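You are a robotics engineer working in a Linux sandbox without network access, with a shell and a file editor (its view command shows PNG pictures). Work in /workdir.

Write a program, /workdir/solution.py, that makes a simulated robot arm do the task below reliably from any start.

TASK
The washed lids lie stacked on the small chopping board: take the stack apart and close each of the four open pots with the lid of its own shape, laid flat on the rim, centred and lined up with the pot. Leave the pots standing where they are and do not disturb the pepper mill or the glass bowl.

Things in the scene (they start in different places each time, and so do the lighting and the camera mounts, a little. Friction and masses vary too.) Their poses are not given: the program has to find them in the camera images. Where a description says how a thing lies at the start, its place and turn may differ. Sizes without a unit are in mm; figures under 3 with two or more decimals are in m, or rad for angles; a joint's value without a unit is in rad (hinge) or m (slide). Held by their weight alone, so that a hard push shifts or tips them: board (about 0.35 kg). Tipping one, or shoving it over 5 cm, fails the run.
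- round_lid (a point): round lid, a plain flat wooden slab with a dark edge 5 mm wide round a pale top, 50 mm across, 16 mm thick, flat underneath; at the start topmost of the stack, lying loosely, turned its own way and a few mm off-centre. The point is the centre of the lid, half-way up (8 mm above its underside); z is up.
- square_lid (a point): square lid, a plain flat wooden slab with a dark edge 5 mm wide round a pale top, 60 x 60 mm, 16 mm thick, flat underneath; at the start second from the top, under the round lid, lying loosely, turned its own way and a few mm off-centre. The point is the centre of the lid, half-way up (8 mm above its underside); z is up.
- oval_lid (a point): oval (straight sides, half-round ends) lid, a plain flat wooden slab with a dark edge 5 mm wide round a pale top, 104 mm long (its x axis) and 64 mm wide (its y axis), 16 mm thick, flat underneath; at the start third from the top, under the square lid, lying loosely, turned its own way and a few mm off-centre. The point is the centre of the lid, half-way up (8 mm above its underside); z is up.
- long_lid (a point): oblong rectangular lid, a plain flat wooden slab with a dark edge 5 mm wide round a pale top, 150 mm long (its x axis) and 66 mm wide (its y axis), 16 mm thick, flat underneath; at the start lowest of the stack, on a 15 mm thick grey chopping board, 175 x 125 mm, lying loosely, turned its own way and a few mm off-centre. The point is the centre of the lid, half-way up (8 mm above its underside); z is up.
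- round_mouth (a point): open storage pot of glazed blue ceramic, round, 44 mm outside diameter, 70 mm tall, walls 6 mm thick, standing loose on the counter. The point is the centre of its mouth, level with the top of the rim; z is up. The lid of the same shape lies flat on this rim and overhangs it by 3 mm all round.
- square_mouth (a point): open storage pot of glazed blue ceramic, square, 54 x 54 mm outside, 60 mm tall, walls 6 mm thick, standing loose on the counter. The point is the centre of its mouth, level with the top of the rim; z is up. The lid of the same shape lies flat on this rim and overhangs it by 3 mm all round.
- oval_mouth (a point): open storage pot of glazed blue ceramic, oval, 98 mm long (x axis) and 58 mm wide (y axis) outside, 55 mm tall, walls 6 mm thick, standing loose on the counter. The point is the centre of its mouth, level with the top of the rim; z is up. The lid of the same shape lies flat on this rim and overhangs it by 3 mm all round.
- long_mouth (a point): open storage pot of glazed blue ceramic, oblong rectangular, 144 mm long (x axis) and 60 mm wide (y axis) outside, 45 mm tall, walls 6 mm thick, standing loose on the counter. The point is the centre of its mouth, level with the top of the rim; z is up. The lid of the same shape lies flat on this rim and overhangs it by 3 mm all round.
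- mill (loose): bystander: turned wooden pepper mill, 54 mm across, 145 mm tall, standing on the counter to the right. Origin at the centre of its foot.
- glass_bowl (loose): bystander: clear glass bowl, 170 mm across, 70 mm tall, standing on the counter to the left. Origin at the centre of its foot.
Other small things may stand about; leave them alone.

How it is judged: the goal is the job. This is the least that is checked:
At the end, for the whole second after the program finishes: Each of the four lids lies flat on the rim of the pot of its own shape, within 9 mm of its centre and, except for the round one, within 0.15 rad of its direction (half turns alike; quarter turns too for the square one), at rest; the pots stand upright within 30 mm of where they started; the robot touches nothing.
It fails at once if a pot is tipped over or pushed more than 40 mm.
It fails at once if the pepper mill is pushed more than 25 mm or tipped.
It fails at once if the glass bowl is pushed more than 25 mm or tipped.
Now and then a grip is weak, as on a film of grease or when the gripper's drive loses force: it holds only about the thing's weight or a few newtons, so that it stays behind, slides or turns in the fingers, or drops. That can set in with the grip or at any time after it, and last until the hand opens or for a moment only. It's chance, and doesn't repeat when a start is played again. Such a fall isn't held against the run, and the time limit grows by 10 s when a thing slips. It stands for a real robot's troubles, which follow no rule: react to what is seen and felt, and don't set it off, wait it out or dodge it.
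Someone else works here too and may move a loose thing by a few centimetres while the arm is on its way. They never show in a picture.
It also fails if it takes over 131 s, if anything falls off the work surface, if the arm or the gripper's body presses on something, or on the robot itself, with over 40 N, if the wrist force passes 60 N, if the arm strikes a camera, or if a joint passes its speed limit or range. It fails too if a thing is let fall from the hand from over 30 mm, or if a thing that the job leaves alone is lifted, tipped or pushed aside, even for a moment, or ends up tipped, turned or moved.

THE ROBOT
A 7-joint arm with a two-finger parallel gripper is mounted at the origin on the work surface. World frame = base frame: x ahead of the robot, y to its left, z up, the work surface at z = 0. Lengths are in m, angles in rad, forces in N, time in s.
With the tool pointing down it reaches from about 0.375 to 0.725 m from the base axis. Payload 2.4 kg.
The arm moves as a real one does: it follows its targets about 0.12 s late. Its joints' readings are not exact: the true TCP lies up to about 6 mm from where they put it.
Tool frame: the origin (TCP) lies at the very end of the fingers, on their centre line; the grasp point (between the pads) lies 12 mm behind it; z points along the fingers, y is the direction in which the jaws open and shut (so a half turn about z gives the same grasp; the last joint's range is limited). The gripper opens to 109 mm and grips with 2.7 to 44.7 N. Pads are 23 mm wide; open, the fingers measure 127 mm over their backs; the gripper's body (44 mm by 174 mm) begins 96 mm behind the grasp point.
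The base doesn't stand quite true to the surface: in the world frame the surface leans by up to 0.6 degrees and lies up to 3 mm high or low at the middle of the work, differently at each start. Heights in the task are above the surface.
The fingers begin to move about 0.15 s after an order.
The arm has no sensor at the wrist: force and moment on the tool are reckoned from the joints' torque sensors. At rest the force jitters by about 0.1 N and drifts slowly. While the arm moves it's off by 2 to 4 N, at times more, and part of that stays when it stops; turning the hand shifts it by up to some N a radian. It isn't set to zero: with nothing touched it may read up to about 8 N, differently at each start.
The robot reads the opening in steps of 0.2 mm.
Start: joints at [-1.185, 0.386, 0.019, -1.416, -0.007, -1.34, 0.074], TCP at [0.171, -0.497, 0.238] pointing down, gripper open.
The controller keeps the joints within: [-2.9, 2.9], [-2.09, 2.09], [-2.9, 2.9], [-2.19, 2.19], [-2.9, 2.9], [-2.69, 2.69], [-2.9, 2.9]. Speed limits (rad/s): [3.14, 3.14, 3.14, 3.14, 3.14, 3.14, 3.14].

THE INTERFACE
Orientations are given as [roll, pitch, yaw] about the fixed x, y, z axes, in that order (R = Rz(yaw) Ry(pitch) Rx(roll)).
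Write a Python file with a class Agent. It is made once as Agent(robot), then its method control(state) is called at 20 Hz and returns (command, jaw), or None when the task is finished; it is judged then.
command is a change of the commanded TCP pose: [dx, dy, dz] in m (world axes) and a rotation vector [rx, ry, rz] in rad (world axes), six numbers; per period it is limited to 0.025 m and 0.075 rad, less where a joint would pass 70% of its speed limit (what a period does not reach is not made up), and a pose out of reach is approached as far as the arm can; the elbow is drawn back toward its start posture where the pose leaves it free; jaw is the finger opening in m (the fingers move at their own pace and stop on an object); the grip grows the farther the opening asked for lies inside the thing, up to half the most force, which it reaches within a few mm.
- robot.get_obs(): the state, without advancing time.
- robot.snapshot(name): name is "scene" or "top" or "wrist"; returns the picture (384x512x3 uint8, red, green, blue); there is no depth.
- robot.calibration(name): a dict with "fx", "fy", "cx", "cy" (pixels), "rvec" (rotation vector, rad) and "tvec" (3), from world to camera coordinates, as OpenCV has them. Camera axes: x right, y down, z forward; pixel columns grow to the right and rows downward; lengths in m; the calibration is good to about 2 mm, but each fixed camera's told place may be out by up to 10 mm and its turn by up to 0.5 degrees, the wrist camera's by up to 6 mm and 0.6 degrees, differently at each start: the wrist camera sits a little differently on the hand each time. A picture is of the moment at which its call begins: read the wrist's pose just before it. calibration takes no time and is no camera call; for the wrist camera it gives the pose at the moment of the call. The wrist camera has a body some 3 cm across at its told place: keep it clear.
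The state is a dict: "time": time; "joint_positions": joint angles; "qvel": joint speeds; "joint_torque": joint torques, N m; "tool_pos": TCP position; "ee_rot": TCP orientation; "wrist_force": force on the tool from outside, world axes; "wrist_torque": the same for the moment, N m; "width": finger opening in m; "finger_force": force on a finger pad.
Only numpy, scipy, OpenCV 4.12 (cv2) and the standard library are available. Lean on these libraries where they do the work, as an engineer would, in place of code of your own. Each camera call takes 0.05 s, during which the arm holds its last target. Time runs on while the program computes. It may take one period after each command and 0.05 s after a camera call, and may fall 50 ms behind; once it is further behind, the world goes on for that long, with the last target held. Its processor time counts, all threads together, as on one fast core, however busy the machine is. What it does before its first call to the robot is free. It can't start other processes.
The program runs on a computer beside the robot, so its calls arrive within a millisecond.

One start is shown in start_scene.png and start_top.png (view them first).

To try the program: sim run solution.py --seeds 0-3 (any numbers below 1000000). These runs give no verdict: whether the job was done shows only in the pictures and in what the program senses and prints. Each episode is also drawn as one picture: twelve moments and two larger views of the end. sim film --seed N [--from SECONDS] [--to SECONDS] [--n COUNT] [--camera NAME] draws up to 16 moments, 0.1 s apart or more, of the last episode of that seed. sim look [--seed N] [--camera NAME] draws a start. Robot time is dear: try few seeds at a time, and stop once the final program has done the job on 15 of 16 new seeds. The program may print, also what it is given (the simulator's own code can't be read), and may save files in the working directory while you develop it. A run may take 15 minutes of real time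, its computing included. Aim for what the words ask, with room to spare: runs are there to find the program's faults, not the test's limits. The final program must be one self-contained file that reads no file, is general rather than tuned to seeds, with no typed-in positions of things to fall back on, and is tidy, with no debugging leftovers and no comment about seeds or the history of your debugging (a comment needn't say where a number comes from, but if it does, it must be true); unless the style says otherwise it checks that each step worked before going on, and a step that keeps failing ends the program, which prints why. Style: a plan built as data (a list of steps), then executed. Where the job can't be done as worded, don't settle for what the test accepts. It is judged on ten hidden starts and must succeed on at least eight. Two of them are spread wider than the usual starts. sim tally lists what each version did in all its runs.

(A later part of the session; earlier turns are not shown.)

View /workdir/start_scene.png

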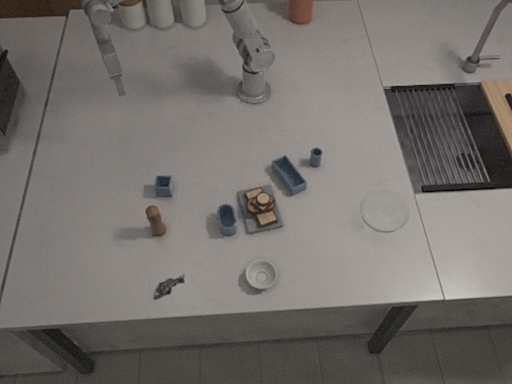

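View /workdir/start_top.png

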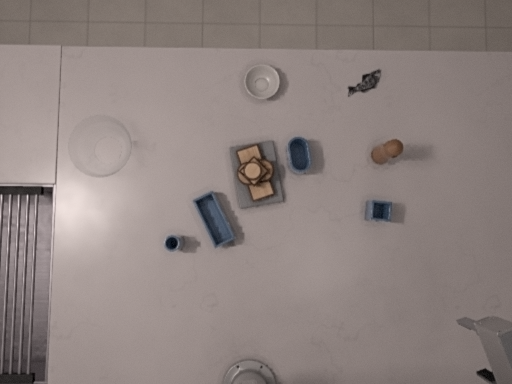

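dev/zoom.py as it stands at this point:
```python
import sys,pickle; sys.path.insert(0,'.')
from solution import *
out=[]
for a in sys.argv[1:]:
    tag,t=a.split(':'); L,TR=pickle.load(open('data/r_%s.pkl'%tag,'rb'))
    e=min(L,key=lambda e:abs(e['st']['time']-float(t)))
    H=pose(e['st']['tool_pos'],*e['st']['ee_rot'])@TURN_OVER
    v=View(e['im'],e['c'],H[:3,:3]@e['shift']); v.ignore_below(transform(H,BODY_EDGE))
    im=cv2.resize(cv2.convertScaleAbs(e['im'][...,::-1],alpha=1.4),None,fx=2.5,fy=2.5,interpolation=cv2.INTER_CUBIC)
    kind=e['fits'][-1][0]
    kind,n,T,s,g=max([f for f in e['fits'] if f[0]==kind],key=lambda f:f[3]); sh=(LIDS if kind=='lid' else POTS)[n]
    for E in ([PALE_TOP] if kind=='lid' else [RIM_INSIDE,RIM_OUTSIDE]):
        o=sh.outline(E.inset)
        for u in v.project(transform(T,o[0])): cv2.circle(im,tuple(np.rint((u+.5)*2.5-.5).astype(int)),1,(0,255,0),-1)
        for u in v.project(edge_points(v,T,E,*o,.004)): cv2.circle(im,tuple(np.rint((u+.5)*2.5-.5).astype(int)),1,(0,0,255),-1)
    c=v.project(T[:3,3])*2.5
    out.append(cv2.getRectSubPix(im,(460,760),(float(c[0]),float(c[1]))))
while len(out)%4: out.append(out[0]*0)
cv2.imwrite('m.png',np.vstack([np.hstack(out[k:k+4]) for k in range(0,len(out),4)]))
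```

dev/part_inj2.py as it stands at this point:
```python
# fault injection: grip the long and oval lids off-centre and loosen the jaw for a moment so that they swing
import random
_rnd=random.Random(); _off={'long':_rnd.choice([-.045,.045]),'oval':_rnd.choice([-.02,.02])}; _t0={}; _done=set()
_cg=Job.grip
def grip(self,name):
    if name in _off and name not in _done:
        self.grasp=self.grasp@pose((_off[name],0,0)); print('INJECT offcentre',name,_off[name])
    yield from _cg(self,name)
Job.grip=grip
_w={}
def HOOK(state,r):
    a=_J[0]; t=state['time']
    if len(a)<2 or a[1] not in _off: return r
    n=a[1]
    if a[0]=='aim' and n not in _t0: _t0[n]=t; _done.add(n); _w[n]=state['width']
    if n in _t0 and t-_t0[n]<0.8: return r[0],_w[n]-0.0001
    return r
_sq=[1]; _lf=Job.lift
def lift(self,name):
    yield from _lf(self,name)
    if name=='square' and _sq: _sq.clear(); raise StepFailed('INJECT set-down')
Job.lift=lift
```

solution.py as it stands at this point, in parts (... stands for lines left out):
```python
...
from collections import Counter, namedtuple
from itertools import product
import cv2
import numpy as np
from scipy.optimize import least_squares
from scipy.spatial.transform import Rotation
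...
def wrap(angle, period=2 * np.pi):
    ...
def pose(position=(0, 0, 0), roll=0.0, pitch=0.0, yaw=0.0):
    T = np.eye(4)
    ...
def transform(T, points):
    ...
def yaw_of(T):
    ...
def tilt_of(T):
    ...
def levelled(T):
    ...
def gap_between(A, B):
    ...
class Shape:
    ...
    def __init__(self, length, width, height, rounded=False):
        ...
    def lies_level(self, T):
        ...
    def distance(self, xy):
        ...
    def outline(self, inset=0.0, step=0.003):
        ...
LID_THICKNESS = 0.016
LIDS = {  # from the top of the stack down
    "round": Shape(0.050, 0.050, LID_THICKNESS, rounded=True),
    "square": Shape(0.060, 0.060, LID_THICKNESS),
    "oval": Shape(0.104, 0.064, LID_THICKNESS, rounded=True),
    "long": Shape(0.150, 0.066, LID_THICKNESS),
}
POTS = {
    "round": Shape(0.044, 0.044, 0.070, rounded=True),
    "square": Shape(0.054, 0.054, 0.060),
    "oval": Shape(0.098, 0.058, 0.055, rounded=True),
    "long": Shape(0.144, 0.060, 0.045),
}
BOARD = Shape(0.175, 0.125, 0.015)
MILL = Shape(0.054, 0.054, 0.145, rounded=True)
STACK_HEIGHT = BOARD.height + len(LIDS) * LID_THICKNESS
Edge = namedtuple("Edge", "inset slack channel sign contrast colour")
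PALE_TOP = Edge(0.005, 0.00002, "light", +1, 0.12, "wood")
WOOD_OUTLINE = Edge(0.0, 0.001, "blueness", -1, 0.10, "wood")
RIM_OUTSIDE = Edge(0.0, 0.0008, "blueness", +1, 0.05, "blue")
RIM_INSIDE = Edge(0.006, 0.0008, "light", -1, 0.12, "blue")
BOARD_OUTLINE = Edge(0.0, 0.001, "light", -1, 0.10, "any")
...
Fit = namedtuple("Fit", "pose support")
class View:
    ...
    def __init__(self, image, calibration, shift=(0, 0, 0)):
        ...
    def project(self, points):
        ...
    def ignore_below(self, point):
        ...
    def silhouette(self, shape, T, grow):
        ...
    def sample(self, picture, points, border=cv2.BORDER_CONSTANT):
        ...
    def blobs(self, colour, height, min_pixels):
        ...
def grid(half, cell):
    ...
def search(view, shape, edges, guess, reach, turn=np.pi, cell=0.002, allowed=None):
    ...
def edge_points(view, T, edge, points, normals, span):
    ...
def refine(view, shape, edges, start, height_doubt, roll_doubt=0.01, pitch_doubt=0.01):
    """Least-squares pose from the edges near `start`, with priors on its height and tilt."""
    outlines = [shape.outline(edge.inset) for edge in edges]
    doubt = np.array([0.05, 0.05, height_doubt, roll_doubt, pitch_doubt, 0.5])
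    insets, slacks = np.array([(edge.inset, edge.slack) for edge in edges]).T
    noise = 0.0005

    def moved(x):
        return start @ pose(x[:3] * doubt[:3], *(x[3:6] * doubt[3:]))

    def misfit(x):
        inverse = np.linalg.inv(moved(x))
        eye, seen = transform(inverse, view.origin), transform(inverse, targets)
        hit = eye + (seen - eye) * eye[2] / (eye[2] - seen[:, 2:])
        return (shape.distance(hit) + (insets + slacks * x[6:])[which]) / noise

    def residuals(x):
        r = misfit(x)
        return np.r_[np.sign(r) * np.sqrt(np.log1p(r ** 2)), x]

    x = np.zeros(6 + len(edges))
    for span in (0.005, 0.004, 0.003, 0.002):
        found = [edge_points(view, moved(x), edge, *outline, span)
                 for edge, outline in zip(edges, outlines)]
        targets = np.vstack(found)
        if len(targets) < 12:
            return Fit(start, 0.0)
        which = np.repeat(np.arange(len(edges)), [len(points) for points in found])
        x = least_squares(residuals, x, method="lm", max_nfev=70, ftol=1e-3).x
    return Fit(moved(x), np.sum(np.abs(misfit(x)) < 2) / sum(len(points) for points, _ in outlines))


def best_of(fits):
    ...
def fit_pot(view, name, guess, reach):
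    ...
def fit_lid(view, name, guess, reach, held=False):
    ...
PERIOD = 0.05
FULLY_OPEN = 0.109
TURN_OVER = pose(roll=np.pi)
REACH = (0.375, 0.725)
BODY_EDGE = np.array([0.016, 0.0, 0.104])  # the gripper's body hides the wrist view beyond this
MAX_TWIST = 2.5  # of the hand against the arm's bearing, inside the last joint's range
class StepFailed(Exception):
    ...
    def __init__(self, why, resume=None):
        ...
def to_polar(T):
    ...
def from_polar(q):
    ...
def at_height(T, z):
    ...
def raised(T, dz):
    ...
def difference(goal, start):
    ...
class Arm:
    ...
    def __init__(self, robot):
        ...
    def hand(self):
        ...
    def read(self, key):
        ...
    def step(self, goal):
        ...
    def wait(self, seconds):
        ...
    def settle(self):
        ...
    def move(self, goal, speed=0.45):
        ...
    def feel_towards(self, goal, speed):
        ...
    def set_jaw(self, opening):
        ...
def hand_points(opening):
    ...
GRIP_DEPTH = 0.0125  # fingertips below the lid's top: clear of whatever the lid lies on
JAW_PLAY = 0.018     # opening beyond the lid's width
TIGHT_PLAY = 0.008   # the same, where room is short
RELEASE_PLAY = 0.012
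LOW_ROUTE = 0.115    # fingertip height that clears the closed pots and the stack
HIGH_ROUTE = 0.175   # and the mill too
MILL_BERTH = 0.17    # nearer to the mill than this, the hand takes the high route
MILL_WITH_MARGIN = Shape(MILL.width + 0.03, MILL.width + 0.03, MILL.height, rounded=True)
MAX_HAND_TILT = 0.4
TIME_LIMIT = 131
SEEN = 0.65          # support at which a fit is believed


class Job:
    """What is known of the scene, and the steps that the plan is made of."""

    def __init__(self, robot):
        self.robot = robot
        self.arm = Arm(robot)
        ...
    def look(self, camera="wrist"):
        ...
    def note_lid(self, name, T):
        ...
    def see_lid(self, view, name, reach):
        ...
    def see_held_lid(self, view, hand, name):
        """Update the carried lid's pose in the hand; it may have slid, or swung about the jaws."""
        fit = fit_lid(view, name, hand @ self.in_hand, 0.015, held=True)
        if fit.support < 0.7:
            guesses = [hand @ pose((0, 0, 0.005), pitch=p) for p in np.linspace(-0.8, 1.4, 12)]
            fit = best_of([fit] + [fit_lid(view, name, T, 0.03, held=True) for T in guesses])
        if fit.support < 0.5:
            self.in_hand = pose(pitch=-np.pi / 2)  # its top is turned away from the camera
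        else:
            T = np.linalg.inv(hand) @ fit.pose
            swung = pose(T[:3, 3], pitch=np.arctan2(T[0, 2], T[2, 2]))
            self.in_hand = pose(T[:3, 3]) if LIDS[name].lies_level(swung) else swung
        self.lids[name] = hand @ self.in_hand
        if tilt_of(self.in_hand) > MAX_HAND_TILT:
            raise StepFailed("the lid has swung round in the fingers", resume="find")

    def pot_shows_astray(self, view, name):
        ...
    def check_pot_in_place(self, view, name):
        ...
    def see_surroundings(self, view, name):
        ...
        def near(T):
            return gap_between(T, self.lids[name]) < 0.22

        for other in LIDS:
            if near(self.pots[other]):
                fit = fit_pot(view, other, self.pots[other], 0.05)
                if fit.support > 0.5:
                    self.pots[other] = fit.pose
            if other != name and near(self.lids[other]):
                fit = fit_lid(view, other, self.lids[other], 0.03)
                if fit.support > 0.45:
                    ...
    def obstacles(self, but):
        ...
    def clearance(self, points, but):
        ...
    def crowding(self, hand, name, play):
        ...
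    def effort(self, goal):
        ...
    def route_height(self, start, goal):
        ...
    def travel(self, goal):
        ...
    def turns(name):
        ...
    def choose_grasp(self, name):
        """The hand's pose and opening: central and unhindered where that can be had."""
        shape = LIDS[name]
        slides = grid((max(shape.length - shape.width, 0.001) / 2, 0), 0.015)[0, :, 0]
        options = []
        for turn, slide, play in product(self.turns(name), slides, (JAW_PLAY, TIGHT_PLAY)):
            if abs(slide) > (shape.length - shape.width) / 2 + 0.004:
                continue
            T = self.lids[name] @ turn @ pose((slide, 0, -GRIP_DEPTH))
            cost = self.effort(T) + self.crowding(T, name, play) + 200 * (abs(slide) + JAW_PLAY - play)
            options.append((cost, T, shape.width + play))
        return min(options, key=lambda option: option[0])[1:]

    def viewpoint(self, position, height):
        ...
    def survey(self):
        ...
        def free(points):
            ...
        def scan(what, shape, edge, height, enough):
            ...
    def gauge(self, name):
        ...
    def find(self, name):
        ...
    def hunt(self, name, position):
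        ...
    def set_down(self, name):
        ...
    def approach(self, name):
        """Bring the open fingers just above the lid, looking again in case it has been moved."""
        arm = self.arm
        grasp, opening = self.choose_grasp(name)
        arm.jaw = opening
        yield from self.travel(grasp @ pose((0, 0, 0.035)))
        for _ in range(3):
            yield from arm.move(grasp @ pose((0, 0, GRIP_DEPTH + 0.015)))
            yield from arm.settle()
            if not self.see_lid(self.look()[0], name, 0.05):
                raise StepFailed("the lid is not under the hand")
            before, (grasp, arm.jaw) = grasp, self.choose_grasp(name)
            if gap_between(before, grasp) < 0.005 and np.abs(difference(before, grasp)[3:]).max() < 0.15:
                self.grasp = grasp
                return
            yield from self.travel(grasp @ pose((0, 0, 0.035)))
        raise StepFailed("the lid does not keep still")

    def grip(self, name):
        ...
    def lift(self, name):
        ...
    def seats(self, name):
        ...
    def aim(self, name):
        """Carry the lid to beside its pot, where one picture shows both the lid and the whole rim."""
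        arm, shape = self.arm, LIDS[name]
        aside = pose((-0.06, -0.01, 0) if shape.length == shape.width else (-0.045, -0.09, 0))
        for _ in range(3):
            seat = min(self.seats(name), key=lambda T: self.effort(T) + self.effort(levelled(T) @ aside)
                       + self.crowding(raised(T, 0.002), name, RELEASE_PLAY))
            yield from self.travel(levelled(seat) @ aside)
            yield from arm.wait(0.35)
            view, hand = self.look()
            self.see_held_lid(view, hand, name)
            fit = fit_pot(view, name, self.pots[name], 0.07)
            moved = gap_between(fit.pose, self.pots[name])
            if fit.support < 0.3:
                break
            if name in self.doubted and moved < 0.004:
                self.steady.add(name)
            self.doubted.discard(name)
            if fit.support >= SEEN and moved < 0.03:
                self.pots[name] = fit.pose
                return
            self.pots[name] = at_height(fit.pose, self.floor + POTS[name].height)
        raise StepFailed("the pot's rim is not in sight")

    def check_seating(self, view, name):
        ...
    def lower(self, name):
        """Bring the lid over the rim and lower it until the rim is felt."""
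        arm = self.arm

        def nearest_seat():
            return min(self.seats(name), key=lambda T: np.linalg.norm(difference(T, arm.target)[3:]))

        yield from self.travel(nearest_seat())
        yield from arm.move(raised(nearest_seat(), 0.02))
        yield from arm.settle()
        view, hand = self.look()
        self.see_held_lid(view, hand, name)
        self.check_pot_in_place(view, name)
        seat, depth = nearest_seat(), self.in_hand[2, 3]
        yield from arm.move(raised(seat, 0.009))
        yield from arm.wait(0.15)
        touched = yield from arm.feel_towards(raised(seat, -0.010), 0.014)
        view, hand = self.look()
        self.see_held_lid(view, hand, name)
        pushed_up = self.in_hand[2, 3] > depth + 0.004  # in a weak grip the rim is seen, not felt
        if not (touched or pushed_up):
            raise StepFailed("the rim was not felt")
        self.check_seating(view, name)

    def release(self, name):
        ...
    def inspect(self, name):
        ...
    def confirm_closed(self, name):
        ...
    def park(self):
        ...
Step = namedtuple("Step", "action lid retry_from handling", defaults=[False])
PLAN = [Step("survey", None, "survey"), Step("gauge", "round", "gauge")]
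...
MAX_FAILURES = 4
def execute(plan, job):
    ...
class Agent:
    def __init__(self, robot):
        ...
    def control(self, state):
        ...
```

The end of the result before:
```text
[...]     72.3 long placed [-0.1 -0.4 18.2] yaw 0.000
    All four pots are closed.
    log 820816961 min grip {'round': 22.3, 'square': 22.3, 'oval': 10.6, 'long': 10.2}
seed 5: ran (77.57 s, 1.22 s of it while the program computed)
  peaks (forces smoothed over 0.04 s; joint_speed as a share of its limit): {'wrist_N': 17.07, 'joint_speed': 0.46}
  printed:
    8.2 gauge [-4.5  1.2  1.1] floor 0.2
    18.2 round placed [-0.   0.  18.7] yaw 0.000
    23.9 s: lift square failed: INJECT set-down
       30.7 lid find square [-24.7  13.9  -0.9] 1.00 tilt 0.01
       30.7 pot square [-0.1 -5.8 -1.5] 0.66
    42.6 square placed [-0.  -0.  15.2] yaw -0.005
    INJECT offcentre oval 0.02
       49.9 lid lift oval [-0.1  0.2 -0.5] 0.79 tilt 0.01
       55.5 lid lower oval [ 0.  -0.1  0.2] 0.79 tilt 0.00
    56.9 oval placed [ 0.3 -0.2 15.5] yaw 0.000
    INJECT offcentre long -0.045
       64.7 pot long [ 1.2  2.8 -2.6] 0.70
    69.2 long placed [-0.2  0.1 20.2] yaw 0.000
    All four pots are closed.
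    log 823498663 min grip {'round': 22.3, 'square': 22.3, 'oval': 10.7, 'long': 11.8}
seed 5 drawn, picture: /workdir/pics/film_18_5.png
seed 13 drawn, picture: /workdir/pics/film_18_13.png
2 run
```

```bash
cd /workdir; python3 dev/zoom.py 823498663:64.7 820816961:66.8 820816961:38.2 937126658:26.8; cat > dev/t6.py <<'E'
import sys,pickle,glob; sys.path.insert(0,'.')
from solution import *
from collections import defaultdict
np.set_printoptions(precision=2,suppress=True,linewidth=220)
S=defaultdict(list)
for f in sorted(glob.glob('data/r_*')):
    L,TR=pickle.load(open(f,'rb'))
    for e in L:
        if e['step'][0]!='aim' or e['fits'][-1][0]!='pot': continue
        H=pose(e['st']['tool_pos'],*e['st']['ee_rot'])@TURN_OVER
        v=View(e['im'],e['c'],H[:3,:3]@e['shift']); v.ignore_below(transform(H,BODY_EDGE))
        kind,n,T,s,g=e['fits'][-1]
        r=fit_pot(v,n,g,.07); q=refine(v,POTS[n],[RIM_INSIDE],r.pose,.004)
        S[n].append((r.support,(r.pose-g)[2,3]*1e3,gap_between(r.pose,q.pose)*1e3,q.support))
for k,v in S.items(): print(k); print(np.array(v).T)
E
OMP_NUM_THREADS=1 python3 dev/t6.py
```

View /workdir/m.png

```text
round
[[ 1.    0.85  0.94  0.96  0.78  1.    1.    0.96  0.96  0.96  1.    0.95  0.97  1.    0.96  0.85]
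 [-1.5  -2.91 -1.68 -1.5  -2.23 -1.43 -1.4  -2.06 -1.68 -1.93 -1.36 -1.71 -1.27 -0.63 -1.68 -1.55]
 [ 0.21  0.    0.35  0.25  0.25  0.22  0.2   0.17  0.    0.    0.    0.2   0.18  0.27  0.19  0.42]
 [ 1.    0.    1.    1.    0.97  1.    1.    1.    0.    0.    0.    1.    1.    1.    1.    0.94]]
square
[[ 0.98  0.95  1.    0.99  0.97  1.    1.    1.    0.97  0.99  0.98  1.    1.    0.96  0.96  0.91  0.98]
 [-0.94 -2.2  -0.81 -0.14 -1.73 -0.64 -0.86 -1.63 -0.75 -0.03  0.1  -1.35  1.12  0.65 -0.07 -0.6  -1.15]
 [ 0.18  0.61  0.34  0.23  0.43  0.29  0.31  0.28  0.27  0.32  0.51  0.15  0.11  0.57  0.28  0.19  0.71]
 [ 1.    1.    1.    0.98  1.    1.    1.    1.    0.95  1.    1.    1.    1.    0.96  0.96  0.91  1.  ]]
oval
[[ 0.86  1.    0.99  1.    0.97  0.96  0.99  0.99  0.95  0.92  0.98  1.    0.98  0.99  0.93]
 [-1.68 -3.79  2.31 -0.87 -3.38 -0.33 -0.62  1.04  0.91 -2.98 -2.06 -2.38  0.33 -3.29 -5.87]
 [ 0.2   0.19  1.07  0.44  0.66  0.14  0.14  0.76  0.08  0.48  0.5   0.25  0.43  0.38  0.31]
 [ 1.    1.    0.99  1.    0.93  0.91  0.99  0.97  0.93  0.89  0.96  1.    0.97  0.99  0.93]]
long
[[ 0.77  0.96  0.91  0.83  1.    0.78  0.7   0.84  0.82  0.94  0.91  0.84  0.89  1.    0.85  0.89  1.  ]
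 [-7.   -3.73 -2.87 -6.27 -4.89 -3.9  -2.56 -0.13 -0.11 -1.95 -2.64  0.19 -0.74 -0.55 -1.3   0.92 -4.55]
 [ 0.74  0.34  0.38  0.62  0.4   0.38  0.41  0.11  0.31  0.36  0.31  0.71  0.39  0.21  0.6   0.32  0.31]
 [ 0.79  0.92  0.83  0.77  1.    0.71  0.82  0.85  0.82  0.88  0.81  0.78  0.78  1.    0.78  0.82  0.99]]
```

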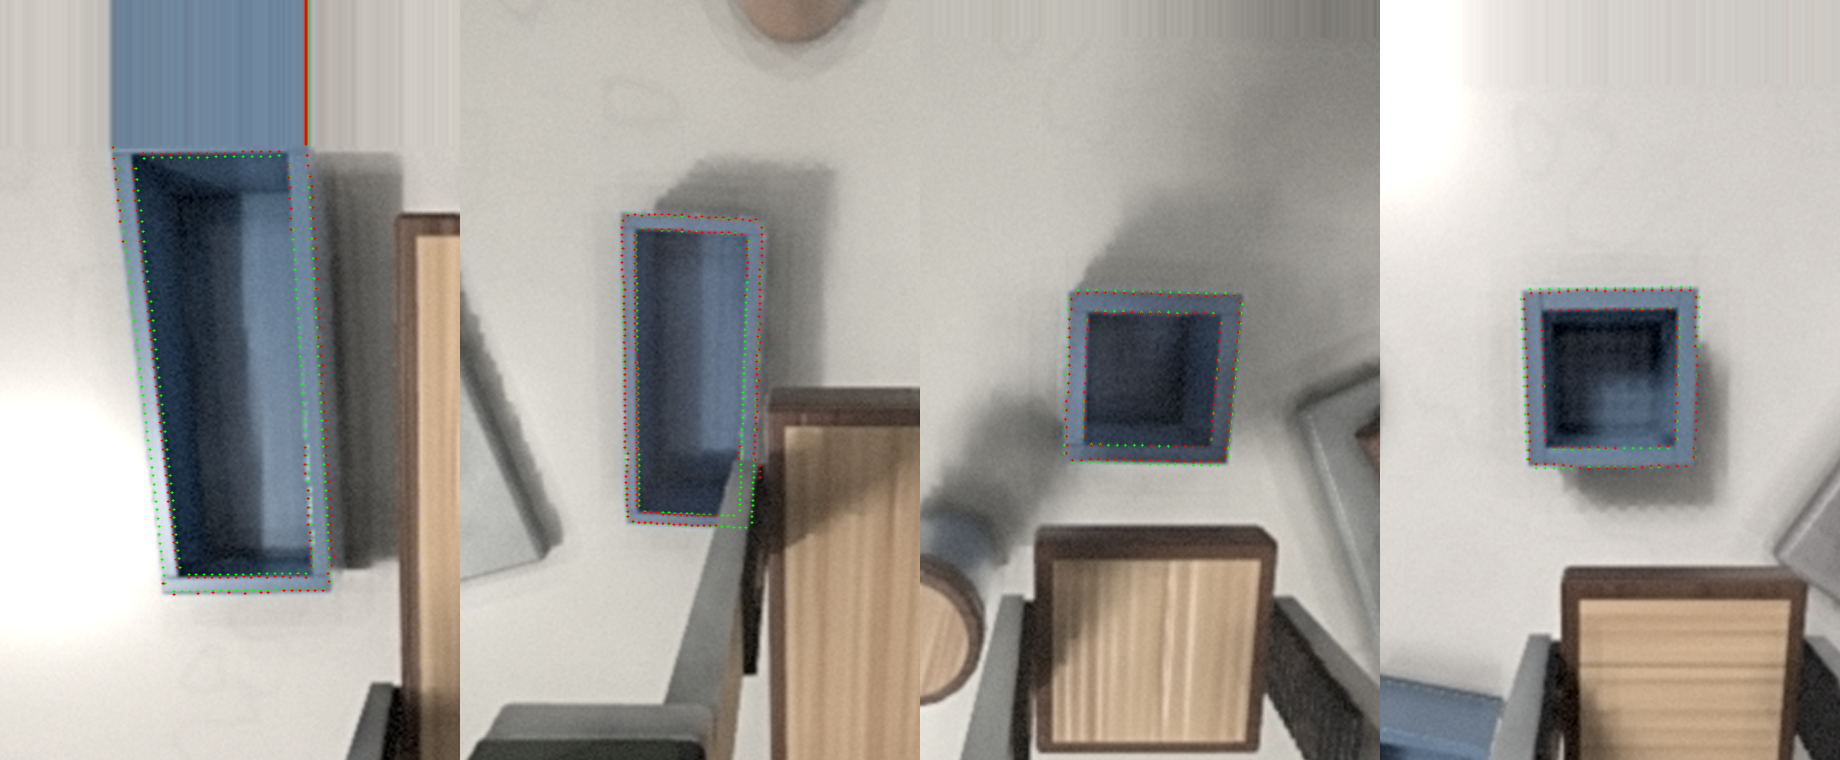

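```bash
cd /workdir; python3 - <<'E'
s=open('solution.py').read()
def rep(a,b,n=1):
    global s
    assert s.count(a)==n,(a,s.count(a)); s=s.replace(a,b)
rep("for span in (0.005, 0.004, 0.003, 0.002):","for span in (0.004, 0.004, 0.003, 0.002):")
rep('''SEEN = 0.65          # support at which a fit is believed
''','''SEEN = 0.65          # support at which a fit is believed
PARTLY_SEEN = 0.5    # the same for things that glare or the hand may partly hide
''')
rep("if fit.support < 0.5:","if fit.support < PARTLY_SEEN:")
rep("if fit.support > 0.5:","if fit.support > PARTLY_SEEN:")
rep("if fit.support > 0.45:","if fit.support > PARTLY_SEEN:")
rep("if fit.support >= SEEN and moved < 0.03:","if fit.support >= PARTLY_SEEN and moved < 0.03:")
rep('''        for _ in range(3):
            seat = min(self.seats(name), key=lambda T: self.effort(T) + self.effort(levelled(T) @ aside)
                       + self.crowding(raised(T, 0.002), name, RELEASE_PLAY))
            yield from self.travel(levelled(seat) @ aside)
''','''
        def cost(seat):
            return (self.effort(seat) + self.effort(levelled(seat) @ aside)
                    + self.crowding(raised(seat, 0.002), name, RELEASE_PLAY))

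        for height in (LOW_ROUTE, LOW_ROUTE, HIGH_ROUTE, HIGH_ROUTE):
            seat = min(self.seats(name), key=cost)
            yield from self.travel(at_height(levelled(seat) @ aside, self.floor + height))
''')
rep('''            if fit.support < 0.3:
                break
''','''            if fit.support < 0.3:
                continue
''')
rep("raised(seat, 0.009)","raised(seat, 0.012)")
rep('''        slides = grid((max(shape.length - shape.width, 0.001) / 2, 0), 0.015)[0, :, 0]
''','''        slides = [x for x in np.arange(-3, 4) * 0.015 if abs(x) < (shape.length - shape.width) / 2 + 0.004]
''')
rep('''            if abs(slide) > (shape.length - shape.width) / 2 + 0.004:
                continue
''','')
open('solution.py','w').write(s)
E
OMP_NUM_THREADS=1 python3 dev/t6.py;OMP_NUM_THREADS=1 python3 dev/t3.py | tail -8
sed -i 's/_w\[n\]-0.0001/_w[n]+0.00012/; s/_sq=\[1\]/_sq=[]/' dev/part_inj2.py; cat solution.py dev/part_dbg.py dev/part_inj2.py > dev/inj.py; sim run dev/inj.py --seeds 44,45
```

```text
round
[[ 1.    0.85  0.94  0.97  0.78  1.    1.    0.97  0.99  0.96  1.    0.95  0.97  1.    0.97  0.86]
 [-1.51 -2.85 -1.67 -1.55 -2.18 -1.46 -1.36 -2.01 -1.65 -1.87 -1.31 -1.73 -1.2  -0.65 -1.64 -1.6 ]
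 [ 0.19  0.43  0.36  0.28  0.18  0.21  0.25  0.15  0.31  0.23  0.14  0.16  0.21  0.27  0.22  0.42]
 [ 1.    0.78  0.97  1.    0.97  1.    1.    1.    0.97  1.    1.    1.    1.    1.    1.    0.94]]
square
[[ 0.98  0.95  1.    1.    0.96  1.    1.    1.    0.97  0.99  0.96  1.    1.    0.96  0.96  0.91  0.98]
 [-0.94 -2.15 -0.82 -0.17 -1.82 -0.63 -0.81 -1.68 -0.8  -0.    0.08 -1.4   1.04  0.69 -0.15 -0.55 -1.14]
 [ 0.18  0.64  0.34  0.25  0.44  0.29  0.32  0.27  0.25  0.3   0.47  0.11  0.12  0.53  0.28  0.2   0.7 ]
 [ 1.    1.    1.    0.98  1.    1.    1.    1.    0.95  1.    1.    1.    1.    0.96  0.96  0.91  1.  ]]
oval
[[ 0.85  1.    0.98  1.    0.97  0.96  0.99  0.99  0.95  0.92  0.97  1.    0.97  0.99  0.93]
 [-1.6  -3.77  2.44 -0.75 -2.97 -0.33 -0.83  1.07  0.94 -2.68 -2.25 -2.39  0.32 -2.97 -6.13]
 [ 0.17  0.16  1.    0.38  0.83  0.14  0.1   0.84  0.1   0.56  0.48  0.22  0.53  0.44  0.45]
 [ 1.    0.99  1.    1.    0.95  0.91  0.99  0.99  0.93  0.89  0.97  1.    0.97  0.99  0.93]]
long
[[ 0.79  0.96  0.91  0.84  1.    0.78  0.7   0.84  0.8   0.94  0.91  0.84  0.9   1.    0.84  0.89  0.99]
 [-7.04 -3.76 -2.69 -6.16 -5.14 -4.15 -2.53 -0.03 -0.54 -2.08 -2.6   0.28 -0.59 -0.51 -1.14  1.11 -4.43]
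 [ 0.84  0.32  0.35  0.59  0.42  0.37  0.41  0.15  0.42  0.34  0.34  0.73  0.35  0.19  0.59  0.28  0.34]
 [ 0.79  0.92  0.82  0.76  1.    0.71  0.81  0.85  0.83  0.88  0.81  0.78  0.78  1.    0.78  0.82  0.99]]
('round', False) 84 0.98 [0.012 0.029]
('round', True) 65 1.0 [0.009 0.021]
('square', False) 57 0.74 [0.013 0.026]
('square', True) 67 0.91 [0.005 0.021]
('oval', False) 57 0.95 [0.014 0.028]
('oval', True) 62 0.79 [0.008 0.02 ]
('long', False) 56 0.84 [0.01  0.026]
('long', True) 66 0.61 [0.005 0.021]
seed 44: ran (94.23 s, 4.03 s of it while the program computed)
  peaks (forces smoothed over 0.04 s; joint_speed as a share of its limit): {'wrist_N': 17.39, 'joint_speed': 0.69}
  printed:
    9.1 gauge [ 1.3 -4.  -6.2] floor 2.0
    20.6 round placed [-0.4  0.3 13.6] yaw 0.000
    33.8 square placed [-0.3  0.2 12.9] yaw 0.003
    INJECT offcentre oval -0.02
    49.0 oval placed [-0.2  0.7 17.2] yaw -0.003
    INJECT offcentre long 0.045
       55.5 lid lift long [ 0.4  0.1 -0.5] 0.64 tilt 0.02
       57.5 lid aim long [-2.1  1.3  0. ] 0.00 tilt 0.00
    57.6 s: aim long failed: the lid has swung round in the fingers
    66.0 s: find long failed: the hand ran into something
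       67.8 lid find long [-12.1 -40.2  46.1] 0.31 tilt 1.82
       68.8 lid find long [-137.3  -97.8   20.8] 0.48 tilt 0.09
       68.8 pot square [24.  20.   2.4] 0.16
       72.6 lid approach long [-1.4 56.1  5.8] 0.30 tilt 0.82
    72.7 s: approach long failed: the lid is not under the hand
       74.0 lid find long [-38.9 -21.1 -35.7] 0.37 tilt 0.79
       75.1 lid find long [-101.2  -99.1   -4.2] 1.00 tilt 0.02
       75.1 pot square [-11.  -24.7   0.2] 0.00
       75.1 pot oval [17.1 42.5 -5.4] 0.14
       82.5 pot long [ 0.5 -0.  -0.9] 0.79
    87.5 long placed [-0.6  0.3 17.7] yaw -0.001
    All four pots are closed.
    log 941305903 min grip {'round': 22.3, 'square': 22.3, 'oval': 5.7, 'long': 2.1}
seed 45: ran (96.42 s, 3.47 s of it while the program computed)
  peaks (forces smoothed over 0.04 s; joint_speed as a share of its limit): {'wrist_N': 16.9, 'joint_speed': 0.46}
  printed:
       3.5 lid gauge round [-16.7   3.5   2.1] 1.00 tilt 0.02
    8.7 gauge [ 2.7 -0.1 -0.4] floor 3.4
    19.4 round placed [ 0.   0.3 18.5] yaw 0.000
    31.6 square placed [ 1.   1.9 17.2] yaw 0.002
    INJECT offcentre oval 0.02
    46.1 oval placed [ 0.   0.2 18.1] yaw 0.011
    INJECT offcentre long 0.045
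       53.8 lid lift long [-0.   0.7  0.3] 0.61 tilt 0.01
       55.8 lid aim long [ -9.8 -10.5  -5.1] 0.00 tilt 0.34
    55.8 s: aim long failed: the lid has swung round in the fingers
    64.4 s: find long failed: the hand ran into something
       66.6 lid find long [ 37.6 -49.9 -62.5] 0.00 tilt 1.57
       67.6 lid find long [-150. -100.    0.] 0.00 tilt 0.00
       73.4 lid find long [-33.9  19.8  -1.9] 1.00 tilt 0.02
       73.4 pot square [-8.3  0.5  0. ] 0.10
       80.7 pot long [ 33.4 -18.1  -0.8] 0.64
    88.6 long placed [-0.5 -1.6 17.2] yaw 0.000
    All four pots are closed.
    log 949973479 min grip {'round': 22.3, 'square': 22.3, 'oval': 4.7, 'long': 2.3}
seed 44 drawn, picture: /workdir/pics/film_20_44.png
seed 45 drawn, picture: /workdir/pics/film_20_45.png
2 run
```

```bash
cd /workdir; python3 dev/an.py 941305903 54 78; cp m.png m2.png; python3 dev/an.py 949973479 53 82; sim film --seed 45 --from 54 --to 68 --n 16; sim film --seed 44 --from 56 --to 74 --n 16; python3 -c "
import cv2,numpy as np;cv2.imwrite('m.png',np.vstack([cv2.imread('m2.png'),cv2.imread('m.png')]))"
```

View /workdir/m.png

```text
 55.5 lift lid long 0.64 [ 642.4 -123.2  128.9] yaw -0.100 tilt 0.017 d [ 0.4  0.1 -0.5] hand [-43.9   0.1  12.9]
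 57.5 aim lid long 0.14 [562.5 119.8 119.1] yaw -0.590 tilt 0.657 d [-9.5  4.7 -2.2] hand [-10.5  -1.    2.8]
 67.8 find lid long 0.31 [560.   74.9 162.5] yaw 1.130 tilt 1.820 d [-12.1 -40.2  46.1] hand [-20.  -37.7  46.1]
 68.8 find lid long 0.71 [484.4  39.   62.8] yaw -2.643 tilt 0.859 d [20.9 15.1 24. ] hand [-100.6  -57.3 -113.9]
 68.8 find pot square 0.16 [538.2  75.8  63.8] yaw 0.570 tilt 0.008 d [24.  20.   2.4] hand [ -40.6  -32.2 -112.8]
 68.8 find lid square 1.00 [513.5  56.8  75.4] yaw 0.567 tilt 0.013 d [-0.3  0.8  1.1] hand [ -68.5  -45.8 -101.3]
 68.8 find pot long 0.82 [620.1 194.8  41.3] yaw -0.530 tilt 0.006 d [ 0.1  2.8 -5.7] hand [  63.8   67.7 -135.2]
 72.6 approach lid long 0.30 [483.1  95.1  68.6] yaw 2.144 tilt 0.820 d [-1.4 56.1  5.8] hand [-10.4  35.1  -9.2]
 74.0 find lid long 0.37 [445.6  17.9  27.1] yaw -2.849 tilt 0.789 d [-38.9 -21.1 -35.7] hand [-41.7  -5.4 -87.9]
 75.1 find lid long 1.00 [411.3 -51.1  13.8] yaw -0.121 tilt 0.017 d [-101.2  -99.1   -4.2] hand [ -98.9  -57.7 -162.9]
 75.1 find pot square 0.00 [503.2  31.1  61.6] yaw -0.222 tilt 0.007 d [-11.  -24.7   0.2] hand [  15.5  -12.2 -114.8]
 75.1 find lid square 1.00 [513.5  55.2  73.9] yaw 0.565 tilt 0.013 d [-0.1 -1.6 -1.4] hand [  33.5    6.8 -102.4]
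 75.1 find pot oval 0.14 [ 446.7 -154.    48.1] yaw -0.745 tilt 0.010 d [17.1 42.5 -5.4] hand [-101.2 -166.6 -129. ]
 75.1 find lid oval 0.50 [ 427.  -195.4   70.1] yaw -0.751 tilt 0.016 d [-2.4  0.5 -0.7] hand [-133.9 -198.7 -107.1]
 77.5 approach lid long 1.00 [412.9 -51.5  14. ] yaw -0.120 tilt 0.008 d [ 1.6 -0.4  0.2] hand [  2.5   0.1 -13.3]
lift@54.1(w65.8 f22) aim@55.5(w65.8 f22) find@57.5(w65.8 f22) approach@68.8(w108.9 f0) find@72.6(w84.0 f0) approach@75.1(w108.9 f0) grip@77.5(w84.0 f0) 
 53.8 lift lid long 0.64 [441.6  42.7 112.1] yaw -0.077 tilt 0.346 d [-38.6   3.7 -10.8] hand [-38.8   1.2  -5.9]
 55.8 aim lid long 0.00 [ 651.2 -159.5  108.1] yaw 0.647 tilt 0.345 d [ -9.8 -10.5  -5.1] hand [-52.9  -1.3 -11. ]
 66.6 find lid long 0.00 [ 730.2 -176.5   56.4] yaw -0.924 tilt 1.569 d [ 37.6 -49.9 -62.5] hand [ 46.3 -41.9 -62.2]
 67.6 find lid long 0.24 [ 563.9 -277.3   81.8] yaw 2.931 tilt 0.264 d [-12.7   2.4   1.1] hand [ -99.1 -171.7  -96. ]
 73.4 find lid long 1.00 [ 341.3 -234.2   17.5] yaw -0.601 tilt 0.018 d [-33.9  19.8  -1.9] hand [  -9.3   -2.3 -160.9]
 73.4 find pot square 0.10 [ 523.6 -265.    61.8] yaw -0.366 tilt 0.001 d [-8.3  0.5  0. ] hand [ 159.1   73.9 -116.6]
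 73.4 find lid square 0.63 [ 531.5 -265.1   79.8] yaw -0.358 tilt 0.009 d [-1.3 -1.5  0.8] hand [165.8  78.2 -98.7]
 75.5 approach lid long 1.00 [ 341.3 -233.6   18.3] yaw -0.601 tilt 0.005 d [-0.1  0.6  0.8] hand [ -0.1  -0.2 -13.9]
 78.8 lift lid long 0.86 [ 342.6 -232.1  130.7] yaw -0.600 tilt 0.004 d [ 0.2  0.6 -0.1] hand [ 0.9  0.6 12.9]
 80.7 aim lid long 0.86 [ 662.5 -145.7  131.4] yaw 0.647 tilt 0.001 d [-0.   0.2 -0.1] hand [ 1.1  0.8 12.8]
 80.7 aim pot long 0.64 [677.4 -66.1  47.7] yaw 1.790 tilt 0.009 d [ 33.4 -18.1  -0.8] hand [ 61.1  55.2 -70.7]
aim@53.8(w65.8 f22) find@55.8(w65.8 f22) approach@73.4(w108.9 f0) grip@75.5(w84.0 f0) lift@77.4(w65.8 f22) aim@78.8(w65.8 f22) 
picture: /workdir/pics/part_0_45.png
picture: /workdir/pics/part_1_44.png
```

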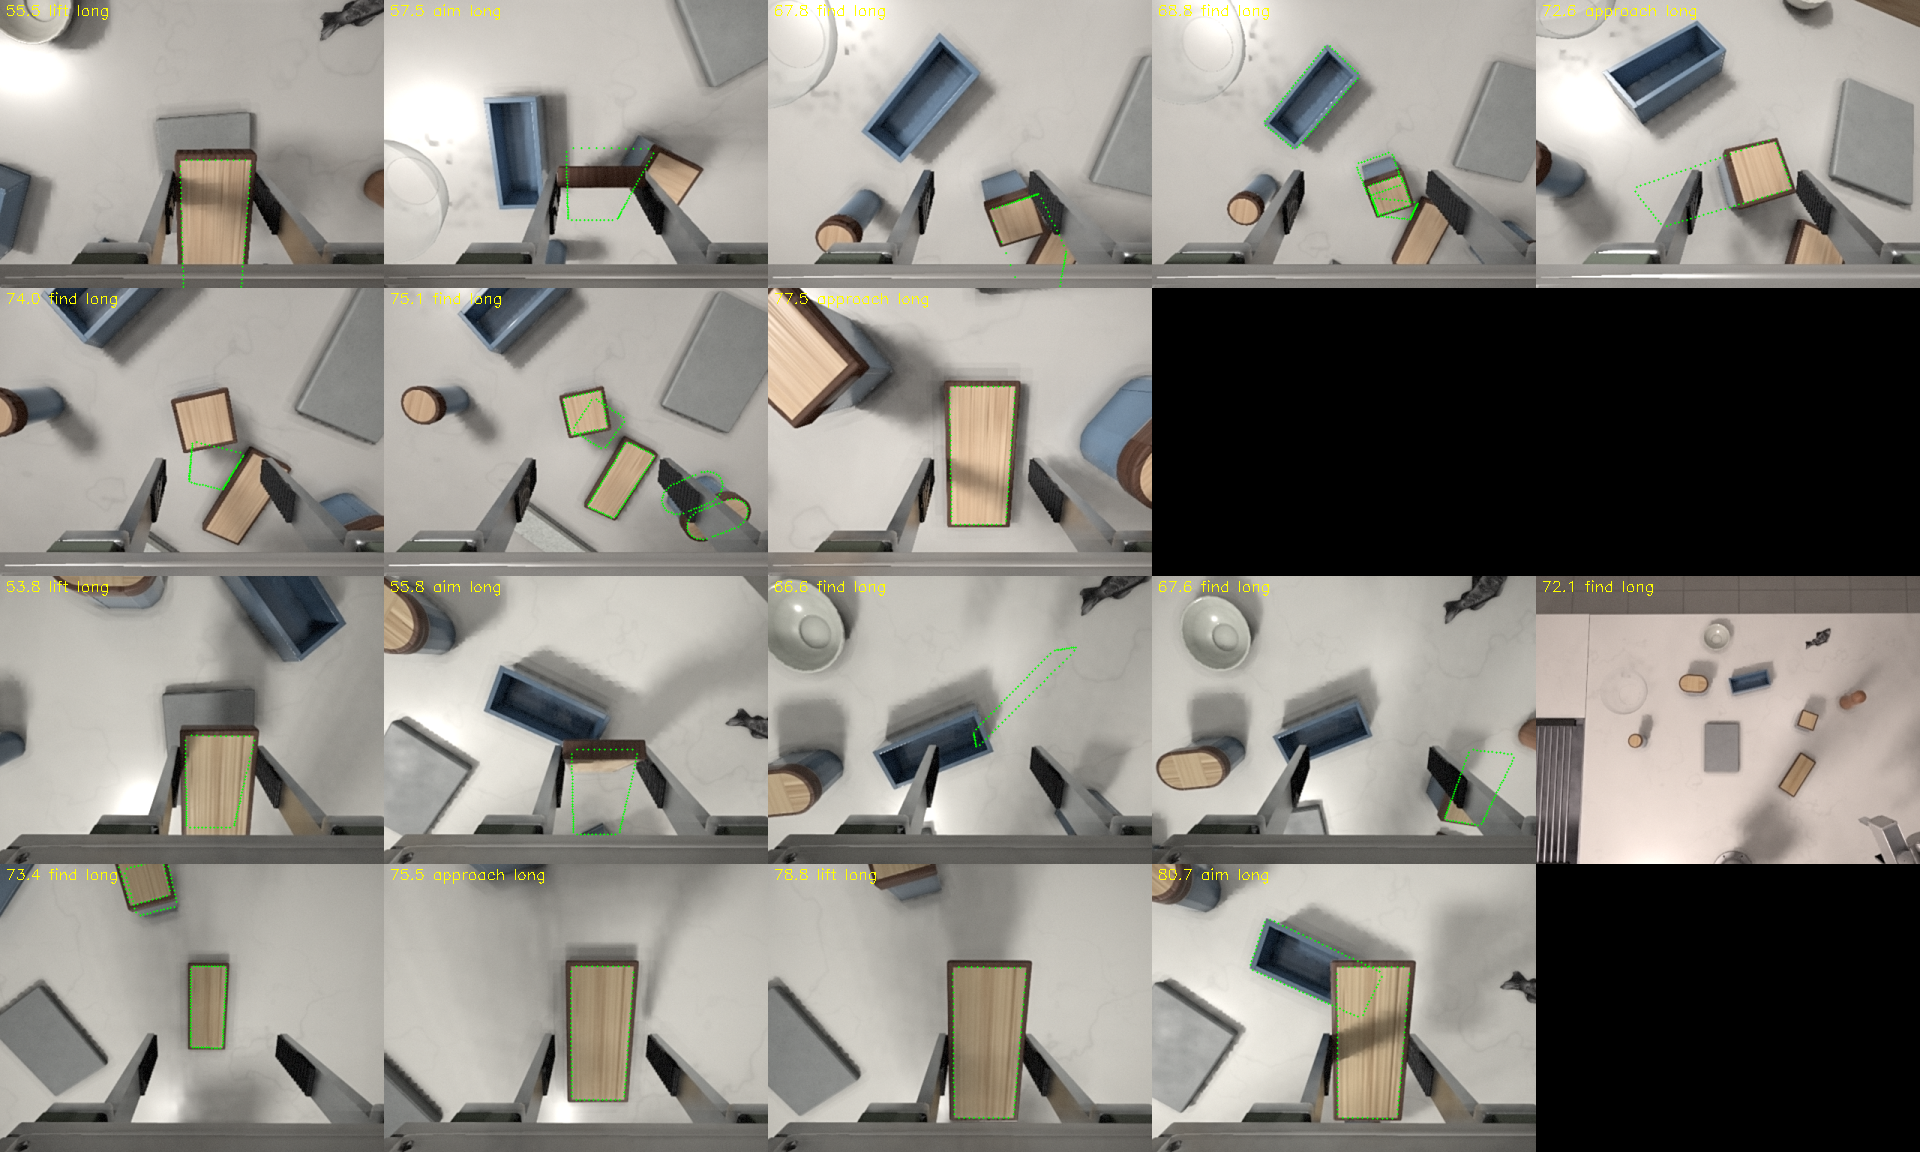

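```bash
cd /workdir; python3 - <<'E'
import pickle,numpy as np
np.set_printoptions(precision=1,suppress=True,linewidth=200)
for tag,a,b in (('941305903',58,66.3),('949973479',61,64.6)):
    L,TR=pickle.load(open('/workdir/data/r_%s.pkl'%tag,'rb'))
    for j,st,r in [x for x in TR if a<x[1]['time']<b][::3]: print('%.2f'%st['time'],st['tool_pos']*1e3,'%.2f'%st['ee_rot'][1],'%.1f'%(st['width']*1e3),st['wrist_force'],st['joint_positions'])
E
```

```text
58.05 [571.  116.6 145. ] 0.00 65.8 [-0.6  0.5  0.5] [ 0.3  0.6 -0.  -1.4  0.  -1.2  0.8]
58.20 [571.2 116.6 165.1] 0.00 65.8 [ 0.6  0.1 -0.6] [ 0.3  0.6 -0.  -1.4  0.  -1.2  0.8]
58.35 [570.9 116.5 175. ] 0.00 65.8 [ 1.  -0.5 -0.1] [ 0.3  0.5  0.  -1.3  0.  -1.3  0.8]
58.50 [566.2 110.9 176.4] 0.03 65.8 [ 1.2 -0.4 -0.8] [ 0.2  0.5  0.  -1.3  0.  -1.3  0.8]
58.65 [557.1  87.6 178.5] 0.09 65.8 [ 1.  -0.5  0.1] [ 0.2  0.6  0.  -1.3  0.  -1.3  0.7]
58.80 [542.   56.3 178.5] 0.18 65.8 [ 0.8 -0.8  0.6] [ 0.1  0.6  0.1 -1.3  0.1 -1.4  0.5]
58.95 [522.4  21.2 178.2] 0.29 65.8 [ 2.4 -0.9  0.6] [-0.   0.6  0.1 -1.3  0.1 -1.6  0.4]
59.10 [500.4 -10.2 177.9] 0.40 65.8 [ 1.1 -0.6 -0.4] [-0.1  0.6  0.1 -1.2  0.  -1.7  0.3]
59.25 [479.7 -34.6 177.6] 0.49 65.8 [ 1.4 -0.5  0.3] [-0.1  0.7  0.1 -1.2  0.  -1.8  0.2]
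59.40 [464.2 -50.7 177.5] 0.56 65.8 [ 1.4 -0.8  0.5] [-0.1  0.7  0.1 -1.2 -0.  -1.8  0.1]
59.55 [457.6 -56.6 176.8] 0.59 65.8 [ 1.4 -1.  -0.3] [-0.1  0.7  0.1 -1.2 -0.  -1.8  0.1]
59.70 [457.6 -56.9 167.5] 0.60 65.8 [ 1.3 -0.7  1.3] [-0.1  0.7  0.1 -1.2 -0.  -1.8  0.1]
59.85 [456.9 -57.1 146.1] 0.60 65.8 [ 1.1 -0.8  1. ] [-0.1  0.7  0.1 -1.2 -0.  -1.8  0.1]
60.00 [456.8 -57.  121.9] 0.60 65.8 [ 1.  -1.4 -0.5] [-0.1  0.8  0.1 -1.3 -0.  -1.7  0.1]
60.15 [456.3 -57.  103.4] 0.60 65.8 [ 0.8 -1.4 -0. ] [-0.1  0.8  0.1 -1.3 -0.  -1.7  0.1]
60.30 [456.1 -57.   97.7] 0.60 65.8 [ 0.8 -0.8  0.4] [-0.1  0.8  0.1 -1.3 -0.  -1.7  0.1]
60.45 [456.2 -57.2  97. ] 0.60 65.8 [ 1.  -0.8  0.9] [-0.1  0.8  0.1 -1.3 -0.  -1.7  0.1]
60.60 [456.1 -57.   94.3] 0.60 65.8 [ 0.6 -0.7  0.8] [-0.1  0.8  0.1 -1.3 -0.  -1.7  0.1]
60.75 [456.  -56.9  91.3] 0.60 65.8 [ 0.5 -0.9  0.9] [-0.1  0.8  0.1 -1.3 -0.  -1.7  0.1]
60.90 [455.9 -56.9  88.2] 0.60 65.8 [ 1.  -1.   1.1] [-0.1  0.8  0.1 -1.3 -0.  -1.7  0.1]
61.05 [455.9 -56.9  85.2] 0.60 65.8 [ 1.3 -1.3  1.4] [-0.1  0.8  0.1 -1.3 -0.  -1.6  0.1]
61.20 [455.9 -56.8  82.2] 0.60 65.8 [ 1.8 -1.5  1.2] [-0.1  0.8  0.1 -1.3 -0.  -1.6  0.1]
61.35 [455.9 -56.9  79.2] 0.60 65.8 [ 2.3 -1.6  0.2] [-0.1  0.8  0.1 -1.3 -0.  -1.6  0.1]
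61.50 [455.9 -56.8  76.2] 0.60 65.8 [ 1.6 -1.3 -0.4] [-0.1  0.8  0.1 -1.3 -0.  -1.6  0.1]
61.65 [455.9 -56.8  73.2] 0.60 65.8 [ 1.4 -1.2 -0.8] [-0.1  0.8  0.1 -1.3 -0.  -1.6  0.1]
61.80 [455.9 -56.8  70.2] 0.60 65.8 [ 1.6 -1.4  0.2] [-0.1  0.8  0.1 -1.3 -0.  -1.6  0.1]
61.95 [455.9 -56.8  67.2] 0.60 65.8 [ 1.6 -1.5 -0.4] [-0.1  0.8  0.1 -1.3 -0.  -1.6  0.1]
62.10 [455.9 -56.8  64.2] 0.60 65.8 [ 1.3 -1.7 -0.4] [-0.1  0.8  0.1 -1.3 -0.  -1.6  0.1]
62.25 [455.4 -56.9  61.8] 0.60 65.8 [ 1.6 -2.2  2.4] [-0.1  0.8  0.1 -1.3 -0.  -1.6  0.1]
62.40 [455.7 -57.   58.7] 0.60 65.8 [ 2.  -1.9  3.5] [-0.1  0.8  0.1 -1.3 -0.  -1.6  0.1]
62.55 [455.8 -56.9  55.5] 0.60 65.8 [ 1.6 -1.9  2.7] [-0.1  0.8  0.1 -1.3 -0.  -1.6  0.1]
62.70 [455.8 -56.9  52.3] 0.60 65.8 [ 2.6 -1.8  2.7] [-0.1  0.8  0.1 -1.3 -0.  -1.6  0.1]
62.85 [455.9 -56.9  49.3] 0.60 65.8 [ 2.5 -1.5  2.6] [-0.1  0.8  0.1 -1.3 -0.  -1.6  0.1]
63.00 [455.9 -56.8  46.2] 0.60 65.8 [ 1.3 -0.9  3.4] [-0.1  0.9  0.1 -1.3 -0.  -1.6  0.1]
63.15 [455.9 -56.8  43.2] 0.60 65.8 [ 1.3 -0.4  2.9] [-0.1  0.9  0.1 -1.3 -0.  -1.6  0.1]
63.30 [455.9 -56.7  40.2] 0.60 65.8 [ 1.9 -0.2  2.4] [-0.1  0.9  0.1 -1.3 -0.  -1.6  0.1]
63.45 [455.9 -56.7  37.2] 0.60 65.8 [ 1.8 -0.   3.1] [-0.1  0.9  0.1 -1.3 -0.  -1.6  0.1]
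63.60 [455.9 -56.6  34.2] 0.60 65.8 [ 1.9 -0.9  3.5] [-0.1  0.9  0.1 -1.3 -0.  -1.5  0.1]
63.75 [455.9 -56.6  31.2] 0.60 65.8 [ 1.7 -0.4  3. ] [-0.1  0.9  0.1 -1.3 -0.  -1.5  0.1]
63.90 [455.9 -56.7  28.2] 0.60 65.8 [ 2.3 -0.6  3.6] [-0.1  0.9  0.1 -1.3 -0.  -1.5  0.1]
64.05 [455.9 -56.8  25.2] 0.60 65.8 [ 1.9 -0.8  3. ] [-0.1  0.9  0.1 -1.3 -0.  -1.5  0.1]
64.20 [455.9 -56.8  22.3] 0.60 65.8 [ 1.8 -0.5  3. ] [-0.1  0.9  0.1 -1.3 -0.  -1.5  0.1]
64.35 [455.9 -56.8  19.3] 0.60 65.8 [ 2.  -1.1  3.5] [-0.1  0.9  0.1 -1.3 -0.  -1.5  0.1]
64.50 [455.9 -56.8  16.3] 0.60 65.8 [ 2.9 -0.   3.3] [-0.1  0.9  0.1 -1.3 -0.  -1.5  0.1]
64.65 [455.9 -56.8  13.2] 0.60 65.8 [ 2.8 -0.8  3.6] [-0.1  0.9  0.1 -1.3 -0.  -1.5  0.1]
64.80 [455.9 -56.8  10.3] 0.60 65.8 [ 2.5 -1.1  3.2] [-0.1  0.9  0.1 -1.3 -0.  -1.5  0.1]
64.95 [455.9 -56.8   7.3] 0.60 65.8 [ 2.  -1.3  3.6] [-0.1  0.9  0.1 -1.3 -0.  -1.5  0.1]
65.10 [455.7 -56.8   5.6] 0.60 65.8 [ 5.4 -0.6 11. ] [-0.1  0.9  0.1 -1.3 -0.  -1.5  0.1]
65.25 [455.7 -56.8   5.6] 0.60 65.8 [ 3.6 -1.6  8.6] [-0.1  0.9  0.1 -1.3 -0.  -1.5  0.1]
65.40 [455.7 -56.9   5.6] 0.60 65.8 [ 3.6 -0.8  9.3] [-0.1  0.9  0.1 -1.3 -0.  -1.5  0.1]
65.55 [456.4 -50.    5.7] 0.60 80.6 [ 7.5  7.8 15.6] [-0.1  0.9  0.1 -1.3 -0.  -1.5  0.1]
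65.70 [456.5 -48.4   5.8] 0.60 83.8 [ 6.8  8.2 15. ] [-0.1  0.9  0.1 -1.3 -0.  -1.5  0.1]
65.85 [456.4 -50.5   6.6] 0.60 83.8 [ 1.8 -0.2  0.2] [-0.1  0.9  0.1 -1.3 -0.  -1.5  0.1]
66.00 [454.4 -58.3  17.5] 0.61 84.0 [ 1.2 -1.8  2.7] [-0.1  0.9  0.1 -1.3 -0.  -1.5  0.1]
66.15 [453.4 -52.   19.5] 0.61 84.0 [ 0.8 -0.8 -0.2] [-0.1  0.9  0.1 -1.3 -0.  -1.5  0.1]
61.02 [ 379.3 -259.7   58.3] 0.60 65.8 [ 0.8 -1.8 -1.8] [-0.6  0.8  0.  -1.3  0.  -1.6  0.1]
61.17 [ 379.  -259.7   55.9] 0.60 65.8 [ 1.2 -1.5  1. ] [-0.6  0.8  0.  -1.3  0.  -1.6  0.1]
61.32 [ 379.2 -259.7   52.6] 0.60 65.8 [ 1.1 -1.6  1.7] [-0.6  0.9  0.  -1.3  0.  -1.6  0.1]
61.47 [ 379.2 -259.7   49.4] 0.60 65.8 [ 1.8 -1.6  1. ] [-0.6  0.9  0.1 -1.3  0.  -1.6  0.1]
61.62 [ 379.3 -259.7   46.4] 0.60 65.8 [ 1.  -1.7  0.4] [-0.6  0.9  0.1 -1.3  0.  -1.6  0.1]
61.77 [ 379.3 -259.7   43.3] 0.60 65.8 [ 1.  -1.7  0.8] [-0.6  0.9  0.1 -1.3 -0.  -1.6  0.1]
61.92 [ 379.3 -259.7   40.3] 0.60 65.8 [ 1.6 -2.2  1. ] [-0.6  0.9  0.1 -1.3 -0.  -1.6  0.1]
62.07 [ 379.3 -259.7   37.3] 0.60 65.8 [ 2.2 -1.8  1.3] [-0.6  0.9  0.1 -1.3 -0.  -1.6  0.1]
62.22 [ 379.3 -259.7   34.3] 0.60 65.8 [ 2.2 -1.5  0.5] [-0.6  0.9  0.1 -1.3 -0.  -1.5  0.1]
62.37 [ 379.3 -259.6   31.3] 0.60 65.8 [ 1.9 -1.5  0.5] [-0.6  0.9  0.1 -1.3 -0.  -1.5  0.1]
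62.52 [ 379.3 -259.7   28.3] 0.60 65.8 [ 1.3 -2.   0.4] [-0.6  0.9  0.1 -1.3 -0.  -1.5  0.1]
62.67 [ 379.3 -259.7   25.3] 0.60 65.8 [ 1.6 -2.6 -0.4] [-0.6  0.9  0.1 -1.3 -0.  -1.5  0.1]
62.82 [ 379.4 -259.7   22.3] 0.60 65.8 [ 1.7 -2.1 -0.7] [-0.6  0.9  0.1 -1.3 -0.  -1.5  0.1]
62.97 [ 379.3 -259.7   19.3] 0.60 65.8 [ 1.5 -1.9 -0.8] [-0.6  0.9  0.1 -1.3 -0.  -1.5  0.1]
63.12 [ 379.3 -259.7   16.3] 0.60 65.8 [ 1.8 -1.7 -0.8] [-0.6  0.9  0.1 -1.3 -0.  -1.5  0.1]
63.27 [ 379.3 -259.7   13.3] 0.60 65.8 [ 1.9 -1.7  0.1] [-0.6  0.9  0.1 -1.3 -0.  -1.5  0.1]
63.42 [ 379.3 -259.7   10.3] 0.60 65.8 [ 1.  -2.3  0.7] [-0.6  0.9  0.1 -1.3 -0.  -1.5  0.1]
63.57 [ 379.2 -259.6    9.3] 0.60 65.8 [ 3.6 -4.6 10.1] [-0.6  0.9  0.1 -1.3 -0.  -1.5  0.1]
63.72 [ 379.2 -259.6    9.3] 0.60 65.8 [ 3.6 -4.4 10.1] [-0.6  0.9  0.1 -1.3 -0.  -1.5  0.1]
63.87 [ 379.2 -259.6    9.3] 0.60 65.8 [ 3.3 -4.2 10. ] [-0.6  0.9  0.1 -1.3 -0.  -1.5  0.1]
64.02 [ 382.1 -254.4    9.3] 0.60 80.6 [6.4 1.3 9.7] [-0.6  0.9  0.1 -1.3 -0.  -1.5  0.1]
64.17 [ 382.9 -253.2    9.3] 0.60 83.8 [ 8.9  2.8 12.6] [-0.6  0.9  0.1 -1.3 -0.  -1.5  0.1]
64.32 [ 382.3 -254.9   10.2] 0.60 83.8 [ 0.3 -1.4 -3.1] [-0.6  0.9  0.1 -1.3 -0.  -1.5  0.1]
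64.47 [ 379.4 -257.9   14.1] 0.60 84.0 [ 0.  -2.4 -0. ] [-0.6  0.9  0.1 -1.3 -0.  -1.5  0.1]
```

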